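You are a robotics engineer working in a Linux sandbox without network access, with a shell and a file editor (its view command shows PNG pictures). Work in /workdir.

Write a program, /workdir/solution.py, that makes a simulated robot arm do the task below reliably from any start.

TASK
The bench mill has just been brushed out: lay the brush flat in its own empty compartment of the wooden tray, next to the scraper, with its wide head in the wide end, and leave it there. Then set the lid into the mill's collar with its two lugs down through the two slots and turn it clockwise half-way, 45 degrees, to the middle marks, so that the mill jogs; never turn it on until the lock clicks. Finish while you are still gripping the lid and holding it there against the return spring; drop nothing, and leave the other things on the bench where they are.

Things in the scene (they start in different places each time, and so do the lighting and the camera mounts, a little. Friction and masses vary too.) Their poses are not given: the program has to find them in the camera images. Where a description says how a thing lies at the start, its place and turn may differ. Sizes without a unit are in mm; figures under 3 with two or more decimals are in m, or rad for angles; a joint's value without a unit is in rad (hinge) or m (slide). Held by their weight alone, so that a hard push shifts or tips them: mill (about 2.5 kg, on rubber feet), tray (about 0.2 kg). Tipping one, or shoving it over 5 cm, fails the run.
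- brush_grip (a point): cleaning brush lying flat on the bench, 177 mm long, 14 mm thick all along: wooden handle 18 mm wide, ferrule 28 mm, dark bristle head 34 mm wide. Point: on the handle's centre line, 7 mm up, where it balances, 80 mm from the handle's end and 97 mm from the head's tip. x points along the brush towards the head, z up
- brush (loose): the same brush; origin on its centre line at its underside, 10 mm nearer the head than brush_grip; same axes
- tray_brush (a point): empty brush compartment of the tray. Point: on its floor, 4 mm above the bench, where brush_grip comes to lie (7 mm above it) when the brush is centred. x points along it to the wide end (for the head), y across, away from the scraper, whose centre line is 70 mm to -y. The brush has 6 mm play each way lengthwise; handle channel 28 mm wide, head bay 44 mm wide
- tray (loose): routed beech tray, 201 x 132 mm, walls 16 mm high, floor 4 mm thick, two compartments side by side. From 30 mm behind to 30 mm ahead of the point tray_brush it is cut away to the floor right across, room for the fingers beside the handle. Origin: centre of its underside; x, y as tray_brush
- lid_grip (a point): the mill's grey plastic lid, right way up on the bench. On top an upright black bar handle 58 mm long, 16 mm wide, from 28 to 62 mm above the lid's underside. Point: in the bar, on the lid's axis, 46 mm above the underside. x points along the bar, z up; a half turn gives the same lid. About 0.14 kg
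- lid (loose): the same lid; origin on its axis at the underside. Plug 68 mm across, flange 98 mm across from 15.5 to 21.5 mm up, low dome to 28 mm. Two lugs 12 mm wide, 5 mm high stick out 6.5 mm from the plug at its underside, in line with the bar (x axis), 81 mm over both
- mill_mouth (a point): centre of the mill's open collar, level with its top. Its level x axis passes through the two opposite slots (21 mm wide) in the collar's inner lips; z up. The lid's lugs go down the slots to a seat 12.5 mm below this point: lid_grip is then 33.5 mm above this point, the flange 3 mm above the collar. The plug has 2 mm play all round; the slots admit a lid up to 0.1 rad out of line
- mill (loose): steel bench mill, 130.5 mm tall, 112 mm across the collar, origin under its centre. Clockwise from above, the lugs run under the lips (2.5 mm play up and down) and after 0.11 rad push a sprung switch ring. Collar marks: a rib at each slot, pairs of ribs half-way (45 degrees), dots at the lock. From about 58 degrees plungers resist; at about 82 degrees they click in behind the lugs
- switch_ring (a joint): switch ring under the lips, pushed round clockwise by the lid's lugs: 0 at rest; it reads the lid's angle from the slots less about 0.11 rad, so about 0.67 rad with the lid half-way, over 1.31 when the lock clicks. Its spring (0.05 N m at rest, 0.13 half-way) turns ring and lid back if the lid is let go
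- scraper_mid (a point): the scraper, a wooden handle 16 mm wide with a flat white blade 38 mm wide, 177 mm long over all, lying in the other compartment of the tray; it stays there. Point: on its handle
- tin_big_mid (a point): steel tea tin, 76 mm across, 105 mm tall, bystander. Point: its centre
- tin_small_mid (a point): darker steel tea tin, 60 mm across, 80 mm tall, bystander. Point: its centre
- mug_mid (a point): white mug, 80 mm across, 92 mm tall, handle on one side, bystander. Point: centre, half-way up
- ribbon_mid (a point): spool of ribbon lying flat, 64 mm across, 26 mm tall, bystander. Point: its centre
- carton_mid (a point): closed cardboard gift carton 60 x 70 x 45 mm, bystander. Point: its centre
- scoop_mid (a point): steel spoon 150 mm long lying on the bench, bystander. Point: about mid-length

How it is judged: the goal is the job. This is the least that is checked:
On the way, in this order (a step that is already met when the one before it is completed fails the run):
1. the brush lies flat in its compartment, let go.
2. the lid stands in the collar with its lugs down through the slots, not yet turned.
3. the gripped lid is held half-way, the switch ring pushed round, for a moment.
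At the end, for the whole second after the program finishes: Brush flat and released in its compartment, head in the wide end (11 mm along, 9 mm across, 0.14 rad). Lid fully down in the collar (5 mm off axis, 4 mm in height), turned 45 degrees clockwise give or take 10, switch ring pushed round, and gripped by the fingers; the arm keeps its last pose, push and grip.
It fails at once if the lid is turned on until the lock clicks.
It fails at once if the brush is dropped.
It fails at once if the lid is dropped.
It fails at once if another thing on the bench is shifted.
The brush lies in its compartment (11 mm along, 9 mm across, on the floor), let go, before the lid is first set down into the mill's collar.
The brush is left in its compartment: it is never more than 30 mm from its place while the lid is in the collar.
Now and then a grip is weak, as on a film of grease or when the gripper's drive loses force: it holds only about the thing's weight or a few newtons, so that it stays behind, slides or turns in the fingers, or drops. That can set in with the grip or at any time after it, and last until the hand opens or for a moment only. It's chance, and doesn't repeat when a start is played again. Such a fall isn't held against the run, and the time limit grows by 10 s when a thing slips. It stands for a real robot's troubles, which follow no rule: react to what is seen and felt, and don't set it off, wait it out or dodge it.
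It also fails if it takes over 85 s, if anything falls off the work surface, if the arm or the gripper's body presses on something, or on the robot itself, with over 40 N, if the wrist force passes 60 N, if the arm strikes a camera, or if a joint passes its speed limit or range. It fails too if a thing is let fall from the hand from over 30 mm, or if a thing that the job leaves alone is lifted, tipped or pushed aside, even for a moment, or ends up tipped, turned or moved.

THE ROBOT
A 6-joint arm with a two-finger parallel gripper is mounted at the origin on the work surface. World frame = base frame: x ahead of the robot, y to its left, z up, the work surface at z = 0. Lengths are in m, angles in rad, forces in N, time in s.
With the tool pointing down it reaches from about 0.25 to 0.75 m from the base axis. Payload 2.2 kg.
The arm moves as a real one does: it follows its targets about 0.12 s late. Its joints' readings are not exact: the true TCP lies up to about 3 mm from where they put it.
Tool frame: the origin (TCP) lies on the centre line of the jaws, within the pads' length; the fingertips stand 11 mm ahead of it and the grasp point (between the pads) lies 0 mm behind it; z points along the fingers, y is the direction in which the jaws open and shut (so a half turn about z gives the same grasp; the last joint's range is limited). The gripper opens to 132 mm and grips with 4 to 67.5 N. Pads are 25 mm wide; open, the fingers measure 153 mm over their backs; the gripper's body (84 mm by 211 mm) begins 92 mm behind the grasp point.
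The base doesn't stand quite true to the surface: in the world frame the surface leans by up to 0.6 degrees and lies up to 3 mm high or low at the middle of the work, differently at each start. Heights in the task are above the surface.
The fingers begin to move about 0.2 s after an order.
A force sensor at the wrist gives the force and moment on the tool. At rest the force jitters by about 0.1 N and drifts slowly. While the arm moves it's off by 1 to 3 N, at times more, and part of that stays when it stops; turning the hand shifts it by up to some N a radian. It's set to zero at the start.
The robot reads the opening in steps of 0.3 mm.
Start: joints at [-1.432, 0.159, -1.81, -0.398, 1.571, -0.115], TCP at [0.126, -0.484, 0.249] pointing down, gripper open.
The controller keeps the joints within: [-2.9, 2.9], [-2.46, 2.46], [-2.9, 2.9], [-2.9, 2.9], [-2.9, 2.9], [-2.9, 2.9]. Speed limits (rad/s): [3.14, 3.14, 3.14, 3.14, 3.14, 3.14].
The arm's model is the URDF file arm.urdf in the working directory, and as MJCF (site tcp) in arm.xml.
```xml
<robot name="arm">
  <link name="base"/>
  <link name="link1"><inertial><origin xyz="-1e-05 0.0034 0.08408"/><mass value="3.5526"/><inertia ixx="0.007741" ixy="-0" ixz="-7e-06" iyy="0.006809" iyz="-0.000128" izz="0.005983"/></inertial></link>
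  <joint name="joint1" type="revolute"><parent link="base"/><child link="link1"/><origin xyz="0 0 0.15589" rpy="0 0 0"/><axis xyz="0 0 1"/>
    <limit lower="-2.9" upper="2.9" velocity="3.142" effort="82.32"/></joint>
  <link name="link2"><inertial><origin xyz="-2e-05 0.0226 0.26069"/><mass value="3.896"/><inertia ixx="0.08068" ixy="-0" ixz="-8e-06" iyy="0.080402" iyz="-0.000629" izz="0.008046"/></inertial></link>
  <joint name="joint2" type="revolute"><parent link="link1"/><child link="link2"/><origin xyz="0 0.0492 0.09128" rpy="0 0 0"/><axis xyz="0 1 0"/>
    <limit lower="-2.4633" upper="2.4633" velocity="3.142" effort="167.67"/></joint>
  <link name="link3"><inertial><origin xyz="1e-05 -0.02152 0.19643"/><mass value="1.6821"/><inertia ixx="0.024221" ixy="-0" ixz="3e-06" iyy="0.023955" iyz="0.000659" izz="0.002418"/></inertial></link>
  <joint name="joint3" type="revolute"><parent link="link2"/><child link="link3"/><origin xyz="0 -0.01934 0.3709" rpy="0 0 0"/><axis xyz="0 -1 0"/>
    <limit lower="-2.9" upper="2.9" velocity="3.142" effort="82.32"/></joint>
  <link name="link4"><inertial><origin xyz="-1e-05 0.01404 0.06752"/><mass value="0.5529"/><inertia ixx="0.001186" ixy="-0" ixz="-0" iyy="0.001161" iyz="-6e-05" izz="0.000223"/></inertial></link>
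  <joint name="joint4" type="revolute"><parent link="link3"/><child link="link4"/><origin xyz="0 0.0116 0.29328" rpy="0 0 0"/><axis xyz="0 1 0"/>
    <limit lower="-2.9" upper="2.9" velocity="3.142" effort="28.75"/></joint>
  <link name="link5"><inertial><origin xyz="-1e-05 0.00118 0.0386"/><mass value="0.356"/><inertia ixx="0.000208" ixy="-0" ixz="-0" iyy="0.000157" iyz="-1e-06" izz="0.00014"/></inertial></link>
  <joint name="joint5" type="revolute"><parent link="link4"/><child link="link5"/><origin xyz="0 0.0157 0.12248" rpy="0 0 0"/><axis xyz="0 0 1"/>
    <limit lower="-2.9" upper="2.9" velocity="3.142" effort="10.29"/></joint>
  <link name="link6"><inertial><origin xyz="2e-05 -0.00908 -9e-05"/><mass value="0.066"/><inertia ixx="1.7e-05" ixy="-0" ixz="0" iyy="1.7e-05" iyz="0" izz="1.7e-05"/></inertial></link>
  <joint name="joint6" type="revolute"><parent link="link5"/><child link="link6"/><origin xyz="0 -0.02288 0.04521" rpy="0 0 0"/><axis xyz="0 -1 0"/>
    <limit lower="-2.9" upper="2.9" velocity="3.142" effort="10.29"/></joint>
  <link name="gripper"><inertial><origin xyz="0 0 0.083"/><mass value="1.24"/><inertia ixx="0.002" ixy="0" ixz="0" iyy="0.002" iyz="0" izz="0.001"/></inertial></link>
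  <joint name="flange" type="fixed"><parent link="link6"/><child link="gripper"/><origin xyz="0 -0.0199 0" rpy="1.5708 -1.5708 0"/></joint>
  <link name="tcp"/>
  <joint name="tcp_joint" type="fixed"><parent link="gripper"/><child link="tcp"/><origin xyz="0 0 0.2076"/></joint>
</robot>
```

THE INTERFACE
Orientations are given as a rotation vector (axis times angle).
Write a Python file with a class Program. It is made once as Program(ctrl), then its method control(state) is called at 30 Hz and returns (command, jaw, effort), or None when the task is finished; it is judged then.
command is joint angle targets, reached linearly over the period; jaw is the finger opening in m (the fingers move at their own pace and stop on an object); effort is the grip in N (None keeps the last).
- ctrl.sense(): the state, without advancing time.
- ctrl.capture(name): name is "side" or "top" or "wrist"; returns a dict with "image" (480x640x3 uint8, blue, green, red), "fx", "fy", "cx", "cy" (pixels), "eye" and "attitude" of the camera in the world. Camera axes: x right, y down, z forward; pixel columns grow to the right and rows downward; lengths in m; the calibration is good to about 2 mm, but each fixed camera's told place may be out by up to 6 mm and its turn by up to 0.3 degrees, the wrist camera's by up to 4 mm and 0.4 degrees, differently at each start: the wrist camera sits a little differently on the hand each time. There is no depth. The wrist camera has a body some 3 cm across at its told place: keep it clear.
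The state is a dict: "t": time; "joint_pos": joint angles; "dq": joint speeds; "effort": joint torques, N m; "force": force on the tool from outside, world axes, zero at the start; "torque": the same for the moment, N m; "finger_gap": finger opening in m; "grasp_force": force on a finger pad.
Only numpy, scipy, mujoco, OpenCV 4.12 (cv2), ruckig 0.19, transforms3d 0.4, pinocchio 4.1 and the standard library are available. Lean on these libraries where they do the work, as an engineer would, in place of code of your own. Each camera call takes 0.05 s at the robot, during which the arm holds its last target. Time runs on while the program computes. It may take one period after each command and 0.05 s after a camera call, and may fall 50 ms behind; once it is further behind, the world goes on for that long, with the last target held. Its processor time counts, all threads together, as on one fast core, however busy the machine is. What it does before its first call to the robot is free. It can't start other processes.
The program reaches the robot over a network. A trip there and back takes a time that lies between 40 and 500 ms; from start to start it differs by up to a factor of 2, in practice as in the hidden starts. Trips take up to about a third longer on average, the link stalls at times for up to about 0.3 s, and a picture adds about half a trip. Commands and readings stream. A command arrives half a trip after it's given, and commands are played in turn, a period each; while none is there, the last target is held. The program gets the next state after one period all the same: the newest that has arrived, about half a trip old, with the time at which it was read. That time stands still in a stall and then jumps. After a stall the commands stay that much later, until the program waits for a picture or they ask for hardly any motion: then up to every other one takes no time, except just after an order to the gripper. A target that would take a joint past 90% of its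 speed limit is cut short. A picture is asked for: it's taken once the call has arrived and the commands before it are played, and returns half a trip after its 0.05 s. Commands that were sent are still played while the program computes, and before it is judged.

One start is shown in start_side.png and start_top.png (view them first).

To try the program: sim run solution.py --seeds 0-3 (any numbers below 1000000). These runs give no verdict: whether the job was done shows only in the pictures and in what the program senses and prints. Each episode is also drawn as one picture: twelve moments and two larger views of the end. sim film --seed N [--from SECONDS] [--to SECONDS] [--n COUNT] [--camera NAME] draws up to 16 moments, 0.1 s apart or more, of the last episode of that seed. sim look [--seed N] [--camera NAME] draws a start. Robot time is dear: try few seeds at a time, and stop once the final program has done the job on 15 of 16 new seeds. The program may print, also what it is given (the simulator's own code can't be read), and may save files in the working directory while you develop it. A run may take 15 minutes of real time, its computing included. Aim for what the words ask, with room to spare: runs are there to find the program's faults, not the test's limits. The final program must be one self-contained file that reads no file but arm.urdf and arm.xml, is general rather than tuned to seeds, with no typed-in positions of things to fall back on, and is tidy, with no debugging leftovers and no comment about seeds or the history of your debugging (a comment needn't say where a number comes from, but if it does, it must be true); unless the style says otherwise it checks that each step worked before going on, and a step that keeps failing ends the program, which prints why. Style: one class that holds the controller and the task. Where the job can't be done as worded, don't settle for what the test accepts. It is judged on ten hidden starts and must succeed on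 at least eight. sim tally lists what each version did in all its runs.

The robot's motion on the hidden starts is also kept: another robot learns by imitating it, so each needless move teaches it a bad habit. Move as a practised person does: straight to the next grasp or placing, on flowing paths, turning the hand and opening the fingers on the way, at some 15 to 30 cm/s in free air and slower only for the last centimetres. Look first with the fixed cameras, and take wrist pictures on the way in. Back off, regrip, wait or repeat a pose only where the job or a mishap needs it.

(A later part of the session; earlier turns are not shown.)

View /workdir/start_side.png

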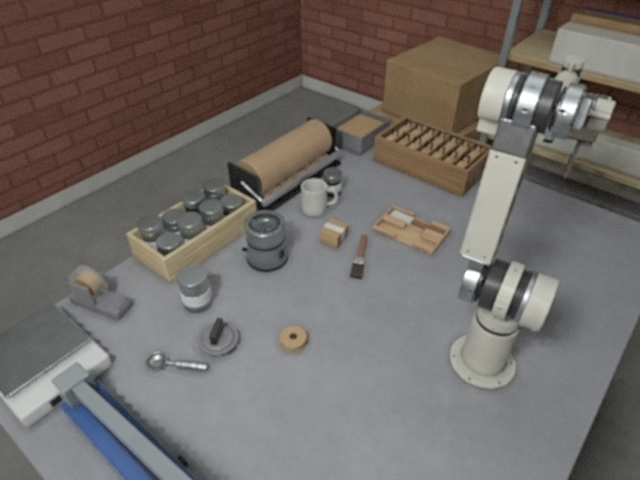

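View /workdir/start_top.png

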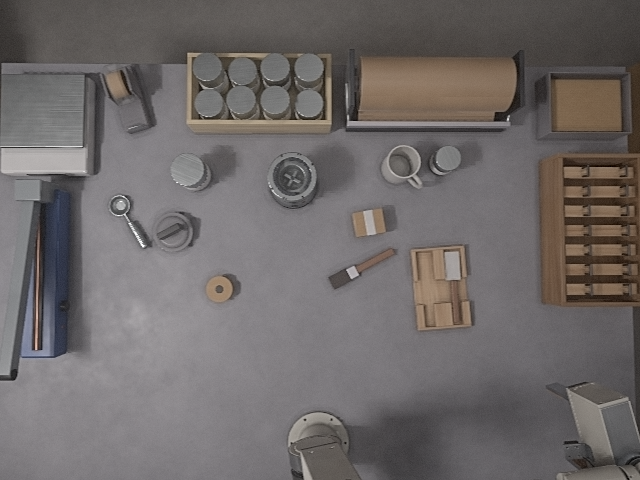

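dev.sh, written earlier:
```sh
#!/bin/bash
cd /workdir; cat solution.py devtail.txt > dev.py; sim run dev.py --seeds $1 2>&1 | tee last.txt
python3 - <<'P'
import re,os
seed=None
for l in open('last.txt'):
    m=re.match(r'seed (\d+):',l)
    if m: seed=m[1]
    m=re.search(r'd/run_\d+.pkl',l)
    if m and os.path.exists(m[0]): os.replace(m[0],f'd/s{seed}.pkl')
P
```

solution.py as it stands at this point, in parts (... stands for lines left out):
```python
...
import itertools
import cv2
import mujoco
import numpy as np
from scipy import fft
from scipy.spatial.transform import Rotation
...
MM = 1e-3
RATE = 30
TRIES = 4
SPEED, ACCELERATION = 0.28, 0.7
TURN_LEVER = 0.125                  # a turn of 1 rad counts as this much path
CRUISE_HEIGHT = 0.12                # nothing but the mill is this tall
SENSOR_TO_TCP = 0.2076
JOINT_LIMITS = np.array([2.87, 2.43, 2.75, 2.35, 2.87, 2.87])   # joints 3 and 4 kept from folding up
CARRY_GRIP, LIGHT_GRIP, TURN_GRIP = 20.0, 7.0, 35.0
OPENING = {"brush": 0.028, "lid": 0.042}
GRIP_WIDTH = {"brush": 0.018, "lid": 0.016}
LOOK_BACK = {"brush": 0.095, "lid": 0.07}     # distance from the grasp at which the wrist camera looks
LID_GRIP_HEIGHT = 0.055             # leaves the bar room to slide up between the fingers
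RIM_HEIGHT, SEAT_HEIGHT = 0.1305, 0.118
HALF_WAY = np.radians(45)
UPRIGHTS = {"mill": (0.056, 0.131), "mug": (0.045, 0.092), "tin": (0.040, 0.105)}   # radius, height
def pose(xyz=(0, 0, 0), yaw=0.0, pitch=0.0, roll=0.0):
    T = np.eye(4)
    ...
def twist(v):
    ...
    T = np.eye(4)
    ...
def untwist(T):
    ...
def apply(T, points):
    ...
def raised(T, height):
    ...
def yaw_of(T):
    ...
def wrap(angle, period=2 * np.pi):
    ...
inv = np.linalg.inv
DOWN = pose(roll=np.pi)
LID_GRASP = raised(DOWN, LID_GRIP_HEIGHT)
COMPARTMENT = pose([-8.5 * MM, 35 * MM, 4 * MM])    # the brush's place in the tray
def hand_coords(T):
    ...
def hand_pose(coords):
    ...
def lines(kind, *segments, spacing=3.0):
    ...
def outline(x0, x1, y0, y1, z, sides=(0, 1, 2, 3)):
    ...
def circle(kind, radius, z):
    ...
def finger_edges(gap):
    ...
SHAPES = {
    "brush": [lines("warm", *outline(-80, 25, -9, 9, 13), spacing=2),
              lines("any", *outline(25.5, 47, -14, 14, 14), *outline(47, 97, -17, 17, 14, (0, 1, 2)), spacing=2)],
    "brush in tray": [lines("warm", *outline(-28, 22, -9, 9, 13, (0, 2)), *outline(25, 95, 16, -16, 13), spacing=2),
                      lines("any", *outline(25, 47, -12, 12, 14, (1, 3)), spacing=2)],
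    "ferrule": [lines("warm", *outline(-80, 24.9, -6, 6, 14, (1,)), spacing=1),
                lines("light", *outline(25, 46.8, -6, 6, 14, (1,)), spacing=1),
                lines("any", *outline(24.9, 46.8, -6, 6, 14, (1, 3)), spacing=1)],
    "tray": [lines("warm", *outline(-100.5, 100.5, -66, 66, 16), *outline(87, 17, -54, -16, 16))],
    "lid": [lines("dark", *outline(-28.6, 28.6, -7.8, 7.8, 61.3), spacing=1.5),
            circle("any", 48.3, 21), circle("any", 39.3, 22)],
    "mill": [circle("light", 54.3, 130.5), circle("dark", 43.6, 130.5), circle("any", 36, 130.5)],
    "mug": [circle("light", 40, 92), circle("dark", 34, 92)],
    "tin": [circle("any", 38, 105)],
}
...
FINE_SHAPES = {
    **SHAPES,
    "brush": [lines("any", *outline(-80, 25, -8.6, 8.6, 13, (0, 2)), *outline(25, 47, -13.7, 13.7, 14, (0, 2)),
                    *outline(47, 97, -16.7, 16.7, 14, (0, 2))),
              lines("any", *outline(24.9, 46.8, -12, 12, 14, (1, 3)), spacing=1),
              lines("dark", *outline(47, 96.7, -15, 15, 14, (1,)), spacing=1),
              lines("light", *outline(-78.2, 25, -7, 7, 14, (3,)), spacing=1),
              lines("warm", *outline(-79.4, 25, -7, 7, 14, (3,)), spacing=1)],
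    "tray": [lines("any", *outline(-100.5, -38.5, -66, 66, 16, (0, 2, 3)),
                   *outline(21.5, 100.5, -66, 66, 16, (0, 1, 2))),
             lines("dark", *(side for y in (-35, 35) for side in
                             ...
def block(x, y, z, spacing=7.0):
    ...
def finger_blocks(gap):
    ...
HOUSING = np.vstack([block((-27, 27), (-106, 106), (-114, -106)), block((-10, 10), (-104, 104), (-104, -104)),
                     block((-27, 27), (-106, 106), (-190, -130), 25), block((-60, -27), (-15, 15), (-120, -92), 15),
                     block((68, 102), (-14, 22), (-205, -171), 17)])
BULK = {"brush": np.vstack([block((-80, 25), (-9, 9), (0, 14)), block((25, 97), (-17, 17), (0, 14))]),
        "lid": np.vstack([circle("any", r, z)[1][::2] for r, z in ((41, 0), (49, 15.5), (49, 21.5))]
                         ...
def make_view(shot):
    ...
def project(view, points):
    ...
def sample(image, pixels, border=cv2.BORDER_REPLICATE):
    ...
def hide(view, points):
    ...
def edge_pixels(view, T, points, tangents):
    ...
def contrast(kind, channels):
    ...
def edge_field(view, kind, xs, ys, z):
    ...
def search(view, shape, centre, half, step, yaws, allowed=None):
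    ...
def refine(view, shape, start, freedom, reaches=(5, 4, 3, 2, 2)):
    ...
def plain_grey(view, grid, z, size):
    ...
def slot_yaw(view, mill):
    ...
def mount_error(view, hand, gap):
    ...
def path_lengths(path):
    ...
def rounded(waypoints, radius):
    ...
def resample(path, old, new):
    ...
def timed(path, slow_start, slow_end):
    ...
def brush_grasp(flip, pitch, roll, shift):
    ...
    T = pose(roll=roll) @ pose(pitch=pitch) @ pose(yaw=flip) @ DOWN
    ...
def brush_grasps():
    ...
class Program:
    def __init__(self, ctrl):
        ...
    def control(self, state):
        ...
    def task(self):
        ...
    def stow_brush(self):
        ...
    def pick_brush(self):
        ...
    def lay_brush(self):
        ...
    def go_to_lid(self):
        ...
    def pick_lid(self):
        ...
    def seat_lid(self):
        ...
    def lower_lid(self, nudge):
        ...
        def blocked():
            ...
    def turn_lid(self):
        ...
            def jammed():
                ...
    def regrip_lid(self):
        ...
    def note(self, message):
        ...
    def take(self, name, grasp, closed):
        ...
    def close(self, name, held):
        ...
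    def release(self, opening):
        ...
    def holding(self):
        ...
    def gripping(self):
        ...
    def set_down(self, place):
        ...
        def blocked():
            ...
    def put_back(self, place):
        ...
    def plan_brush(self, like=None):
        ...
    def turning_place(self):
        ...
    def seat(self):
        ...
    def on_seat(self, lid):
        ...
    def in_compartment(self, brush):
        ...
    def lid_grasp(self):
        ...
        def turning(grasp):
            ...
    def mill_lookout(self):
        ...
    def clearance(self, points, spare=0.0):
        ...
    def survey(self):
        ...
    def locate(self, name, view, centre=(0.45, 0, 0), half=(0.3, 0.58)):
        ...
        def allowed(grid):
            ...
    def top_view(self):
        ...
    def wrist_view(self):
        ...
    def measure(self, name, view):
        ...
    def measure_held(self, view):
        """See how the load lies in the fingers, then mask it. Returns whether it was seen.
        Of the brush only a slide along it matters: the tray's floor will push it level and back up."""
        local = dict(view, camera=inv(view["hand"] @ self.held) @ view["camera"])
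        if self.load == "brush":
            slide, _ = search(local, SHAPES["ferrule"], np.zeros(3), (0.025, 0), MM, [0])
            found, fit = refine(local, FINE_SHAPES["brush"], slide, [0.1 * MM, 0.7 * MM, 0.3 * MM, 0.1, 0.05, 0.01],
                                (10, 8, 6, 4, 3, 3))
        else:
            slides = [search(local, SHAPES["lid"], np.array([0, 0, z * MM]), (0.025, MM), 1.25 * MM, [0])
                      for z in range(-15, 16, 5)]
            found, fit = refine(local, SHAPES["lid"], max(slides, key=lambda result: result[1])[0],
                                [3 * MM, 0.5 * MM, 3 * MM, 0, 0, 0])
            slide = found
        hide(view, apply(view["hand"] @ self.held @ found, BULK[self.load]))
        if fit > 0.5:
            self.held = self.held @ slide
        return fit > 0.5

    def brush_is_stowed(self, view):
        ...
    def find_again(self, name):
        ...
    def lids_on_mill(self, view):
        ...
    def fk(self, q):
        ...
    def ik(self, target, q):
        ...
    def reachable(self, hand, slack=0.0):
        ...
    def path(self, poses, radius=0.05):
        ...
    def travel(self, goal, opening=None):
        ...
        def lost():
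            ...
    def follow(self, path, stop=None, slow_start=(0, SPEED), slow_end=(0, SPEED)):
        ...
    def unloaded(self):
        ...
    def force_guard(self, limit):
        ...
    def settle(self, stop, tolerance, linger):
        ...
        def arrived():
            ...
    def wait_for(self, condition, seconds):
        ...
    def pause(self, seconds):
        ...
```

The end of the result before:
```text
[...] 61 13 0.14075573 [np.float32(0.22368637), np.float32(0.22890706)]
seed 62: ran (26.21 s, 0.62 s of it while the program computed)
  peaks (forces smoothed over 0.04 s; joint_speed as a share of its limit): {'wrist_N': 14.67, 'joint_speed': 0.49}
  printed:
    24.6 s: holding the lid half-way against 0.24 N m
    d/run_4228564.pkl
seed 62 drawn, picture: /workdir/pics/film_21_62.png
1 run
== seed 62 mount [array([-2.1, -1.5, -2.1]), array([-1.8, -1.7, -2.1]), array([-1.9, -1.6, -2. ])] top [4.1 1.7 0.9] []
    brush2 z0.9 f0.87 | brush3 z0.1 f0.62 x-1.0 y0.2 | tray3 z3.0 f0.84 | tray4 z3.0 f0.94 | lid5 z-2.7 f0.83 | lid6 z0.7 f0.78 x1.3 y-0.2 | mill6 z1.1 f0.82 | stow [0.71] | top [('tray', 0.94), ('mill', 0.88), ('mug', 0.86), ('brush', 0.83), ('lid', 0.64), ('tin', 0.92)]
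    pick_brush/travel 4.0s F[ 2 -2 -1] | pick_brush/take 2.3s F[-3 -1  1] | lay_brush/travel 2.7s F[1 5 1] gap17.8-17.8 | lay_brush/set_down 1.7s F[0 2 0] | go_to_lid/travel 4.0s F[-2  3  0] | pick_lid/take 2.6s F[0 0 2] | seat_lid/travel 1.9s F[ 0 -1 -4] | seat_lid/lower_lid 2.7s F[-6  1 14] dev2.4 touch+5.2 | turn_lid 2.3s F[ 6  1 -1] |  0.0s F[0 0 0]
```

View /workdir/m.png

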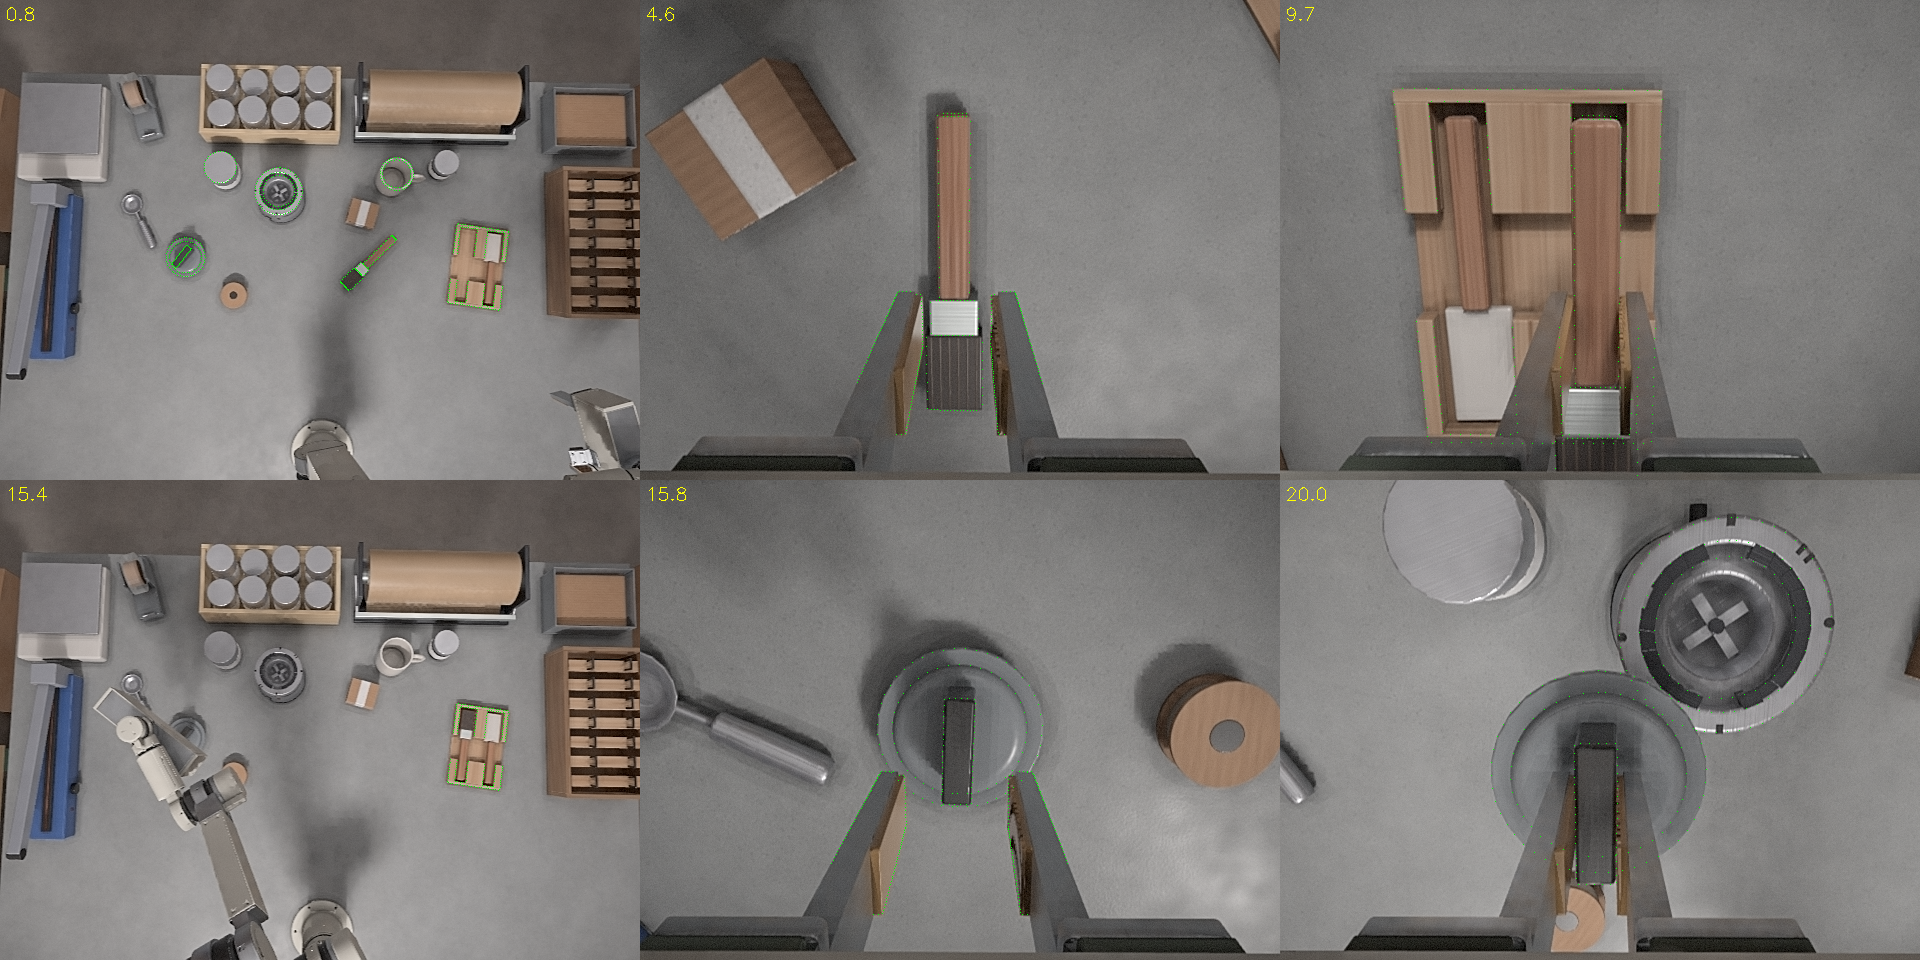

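```bash
cd /workdir && python3 - <<'P'
s=open('solution.py').read()
a='''        if fit > 0.5:
            self.held = self.held @ slide
        return fit > 0.5
'''
assert a in s
s=s.replace(a,a.replace('0.5','0.42'))
open('solution.py','w').write(s)
t=open('devtail.txt').read()
t=t.replace("    def note(s, m):","""    def measure(s, n, v):
        ok = super().measure(n, v)
        for f in FAULTS:
            if f[0] == 'bias' and n == 'mill': s.things[n] = pose([f[1] * MM, f[2] * MM, 0]) @ s.things[n]
        return ok
    def note(s, m):""").replace("if f[0] in w or 0","if f[0] == 'bias': continue\n            if f[0] in w or 0")
open('devtail.txt','w').write(t)
P
./dev.sh 63 "('lower_lid',11,7),('lay_brush/travel',68,12)"; ./dev.sh 64 "('bias',3,3)";python3 rep.py 63 64; python3 show.py 63 >/dev/null
```

View /workdir/m.png

```text
seed 63: ran (49.16 s, 0.71 s of it while the program computed)
  peaks (forces smoothed over 0.04 s; joint_speed as a share of its limit): {'wrist_N': 32.71, 'joint_speed': 0.71}
  printed:
    9.5 s: lost the brush over the tray
    23.8 s: lost the lid over the collar
    35.6 s: the lid had slipped in the fingers
    43.0 s: lost the lid beside the mill
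    45.9 s: the wrist camera does not see the lid
    Giving up: could not get the lid into the collar
    d/run_4577692.pkl
seed 63 drawn, picture: /workdir/pics/film_22_63.png
1 run
seed 64: ran (52.9 s, 0.59 s of it while the program computed)
  peaks (forces smoothed over 0.04 s; joint_speed as a share of its limit): {'wrist_N': 24.1, 'joint_speed': 0.5}
  printed:
    21.9 s: the lid did not go down to the seat
    27.3 s: the lid did not get all the way down
    27.3 s: the lid had slipped in the fingers
    32.8 s: lost the lid on the way
    41.3 s: the lid did not go down to the seat
    46.9 s: the lid had slipped in the fingers
    49.5 s: the wrist camera does not see the lid
    Giving up: could not get the lid into the collar
    d/run_4743590.pkl
seed 64 drawn, picture: /workdir/pics/film_23_64.png
1 run
== seed 63 mount [array([-0.4, -3. ,  0.5]), array([-0.2, -2.9,  0.2]), array([-0.4, -2.9,  2. ]), array([-0.2, -2.9,  0.9]), array([-0. , -2.8,  0.5]), array([ 0. , -2.8, -0.4]), array([-0.4, -2.9,  0.9]), array([ 0.1, -2.8, -0.5]), array([-0.1, -2.8, -0.3]), array([-0.1, -2.8, -0.2]), array([-0.1, -2.8, -0.1])] top [5.5 8.7 2.9] [(226, 'lost the brush over the tray'), (571, 'lost the lid over the collar'), (884, 'the lid had slipped in the fingers'), (1064, 'lost the lid beside the mill')]
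    brush2 z2.9 f0.86 | brush3 z0.0 f0.40 x23.0 y-0.0 | brush4 z2.9 f0.73 | tray5 z2.9 f0.55 | brush5 z2.9 f0.26 | tray6 z2.9 f0.90 | tray7 z2.9 f0.90 | lid8 z4.3 f0.87 | lid9 z-1.5 f0.80 x-0.3 y-0.2 | mill9 z3.2 f0.80 | lid10 z2.9 f0.26 | lid11 z131.9 f0.56 | lid12 z-15.3 f0.31 x0.4 y-0.4 | lid13 z2.9 f0.25 | lid14 z134.1 f0.54 | lid15 z8.7 f0.33 x23.8 y0.7 | lid16 z2.9 f0.42 | lid17 z134.0 f0.41 | lid18 z2.9 f0.38 | stow [0.21, 0.77, 0.78] | top [('tray', 0.9), ('mill', 0.85), ('mug', 0.96), ('brush', 0.77), ('lid', 0.66), ('tin', 0.97)]
    pick_brush/travel 3.9s F[-2  1 -2] | pick_brush/take 2.2s F[-1 -1 -3] | lay_brush/travel 2.8s F[-1 -4 -1] gap17.8-18.3 | find_again 1.3s F[ 0 -1  2] | find_again/travel 3.5s F[ 1  3 -3] | go_to_lid/travel 4.0s F[ 2  2 -2] | pick_lid/take 2.5s F[-1 -1 -2] | seat_lid/travel 1.6s F[-2  3 -2] | seat_lid/lower_lid 1.6s F[2 4 7] dev1.9 touch+11.5 | find_again 0.9s F[-9 -9 24] | go_to_lid/travel 1.1s F[-1  0  0] | pick_lid/take 4.2s F[1 7 2] | seat_lid/travel 1.0s F[8 7 5] | seat_lid/put_back/travel 2.6s F[ 1 -1 -2] | seat_lid/put_back/set_down 1.8s F[ 4 -4  8] | find_again 0.9s F[-2  1  2] | go_to_lid/travel 2.6s F[-2  2 -3] | pick_lid/take 2.2s F[0 2 4] | seat_lid/travel 1.1s F[ 6  8 -3] | find_again 1.1s F[-1 -2 -5] | go_to_lid/travel 1.6s F[ 0 -1 -3] | find_again 1.0s F[ 0 -2 -1] | go_to_lid/travel 1.2s F[ 0 -1  0] |  0.0s F[0 0 0]
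== seed 64 mount [array([ 0.4, -2.2,  1.6]), array([ 0.6, -2.3,  1.4]), array([ 0.6, -2.3,  1.5]), array([ 0.5, -2.3,  1.6]), array([ 0.6, -2.3,  1.6]), array([ 0.6, -2.3,  1.6]), array([ 0.7, -2.2,  1.6]), array([ 0.6, -2.3,  1.6]), array([ 0.6, -2.2,  1.6])] top [-4.5 -5.  -1.5] [(571, 'the lid did not go down to the seat'), (718, 'the lid did not get all the way down'), (718, 'the lid had slipped in the fingers'), (858, 'lost the lid on the way'), (1077, 'the lid did not go down to the seat'), (1233, 'the lid had slipped in the fingers')]
    brush2 z-1.5 f0.95 | brush3 z0.5 f0.76 x-2.0 y-0.2 | tray3 z-3.8 f1.00 | tray4 z-3.8 f1.00 | lid5 z-3.8 f0.79 | lid6 z0.4 f0.80 x0.5 y-0.1 | mill6 z-4.1 f0.75 | lid7 z-7.1 f0.30 x9.2 y-0.1 | lid8 z-3.8 f0.39 | lid9 z-6.1 f0.85 | lid10 z-3.8 f0.37 | lid11 z-6.4 f0.80 | lid12 z4.2 f0.80 x2.1 y0.2 | mill12 z-4.6 f0.71 | lid13 z-17.3 f0.37 x-11.3 y0.3 | lid14 z-3.8 f0.38 | lid15 z-3.9 f0.41 | lid16 z-3.8 f0.39 | stow [0.73] | top [('tray', 0.94), ('mill', 0.8), ('mug', 0.85), ('brush', 0.83), ('lid', 0.64), ('tin', 0.67)]
    pick_brush/travel 4.0s F[-2 -2 -1] | pick_brush/take 2.1s F[ 1 -2  2] | lay_brush/travel 3.4s F[ 2  0 -3] gap17.8-17.8 | lay_brush/set_down 2.1s F[0 1 2] | go_to_lid/travel 3.8s F[-3  1 -2] | pick_lid/take 2.3s F[ 2 -1  2] | seat_lid/travel 2.1s F[ 1  1 -6] | seat_lid/lower_lid 1.8s F[-5  0  7] dev1.3 touch+10.1 | seat_lid/travel 1.1s F[13 -7 -9] | seat_lid/put_back/travel 2.8s F[ 3 -1 -3] | seat_lid/put_back/set_down 1.4s F[-4  4 17] | find_again 1.1s F[ 0 -1  3] | go_to_lid/travel 1.3s F[-1  0 -2] | pick_lid/take 2.0s F[1 1 3] | seat_lid/travel 1.1s F[ 1  1 -5] | find_again 0.4s F[-1 -2 -2] | go_to_lid/travel 1.3s F[1 0 2] | pick_lid/take 1.8s F[1 0 3] | seat_lid/travel 2.5s F[ 1  1 -7] | seat_lid/lower_lid 2.0s F[-3 -1  4] dev0.5 touch+11.1 | seat_lid/travel 1.1s F[ 12  -8 -10] | seat_lid/put_back/travel 2.6s F[ 1 -4  0] | seat_lid/put_back/set_down 1.6s F[-4  1 10] | find_again 1.0s F[0 0 2] | go_to_lid/travel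 1.2s F[ 0  0 -1] | find_again 1.0s F[-2  1 -1] | go_to_lid/travel 1.2s F[-1 -1  0] |  0.0s F[0 0 0]
```

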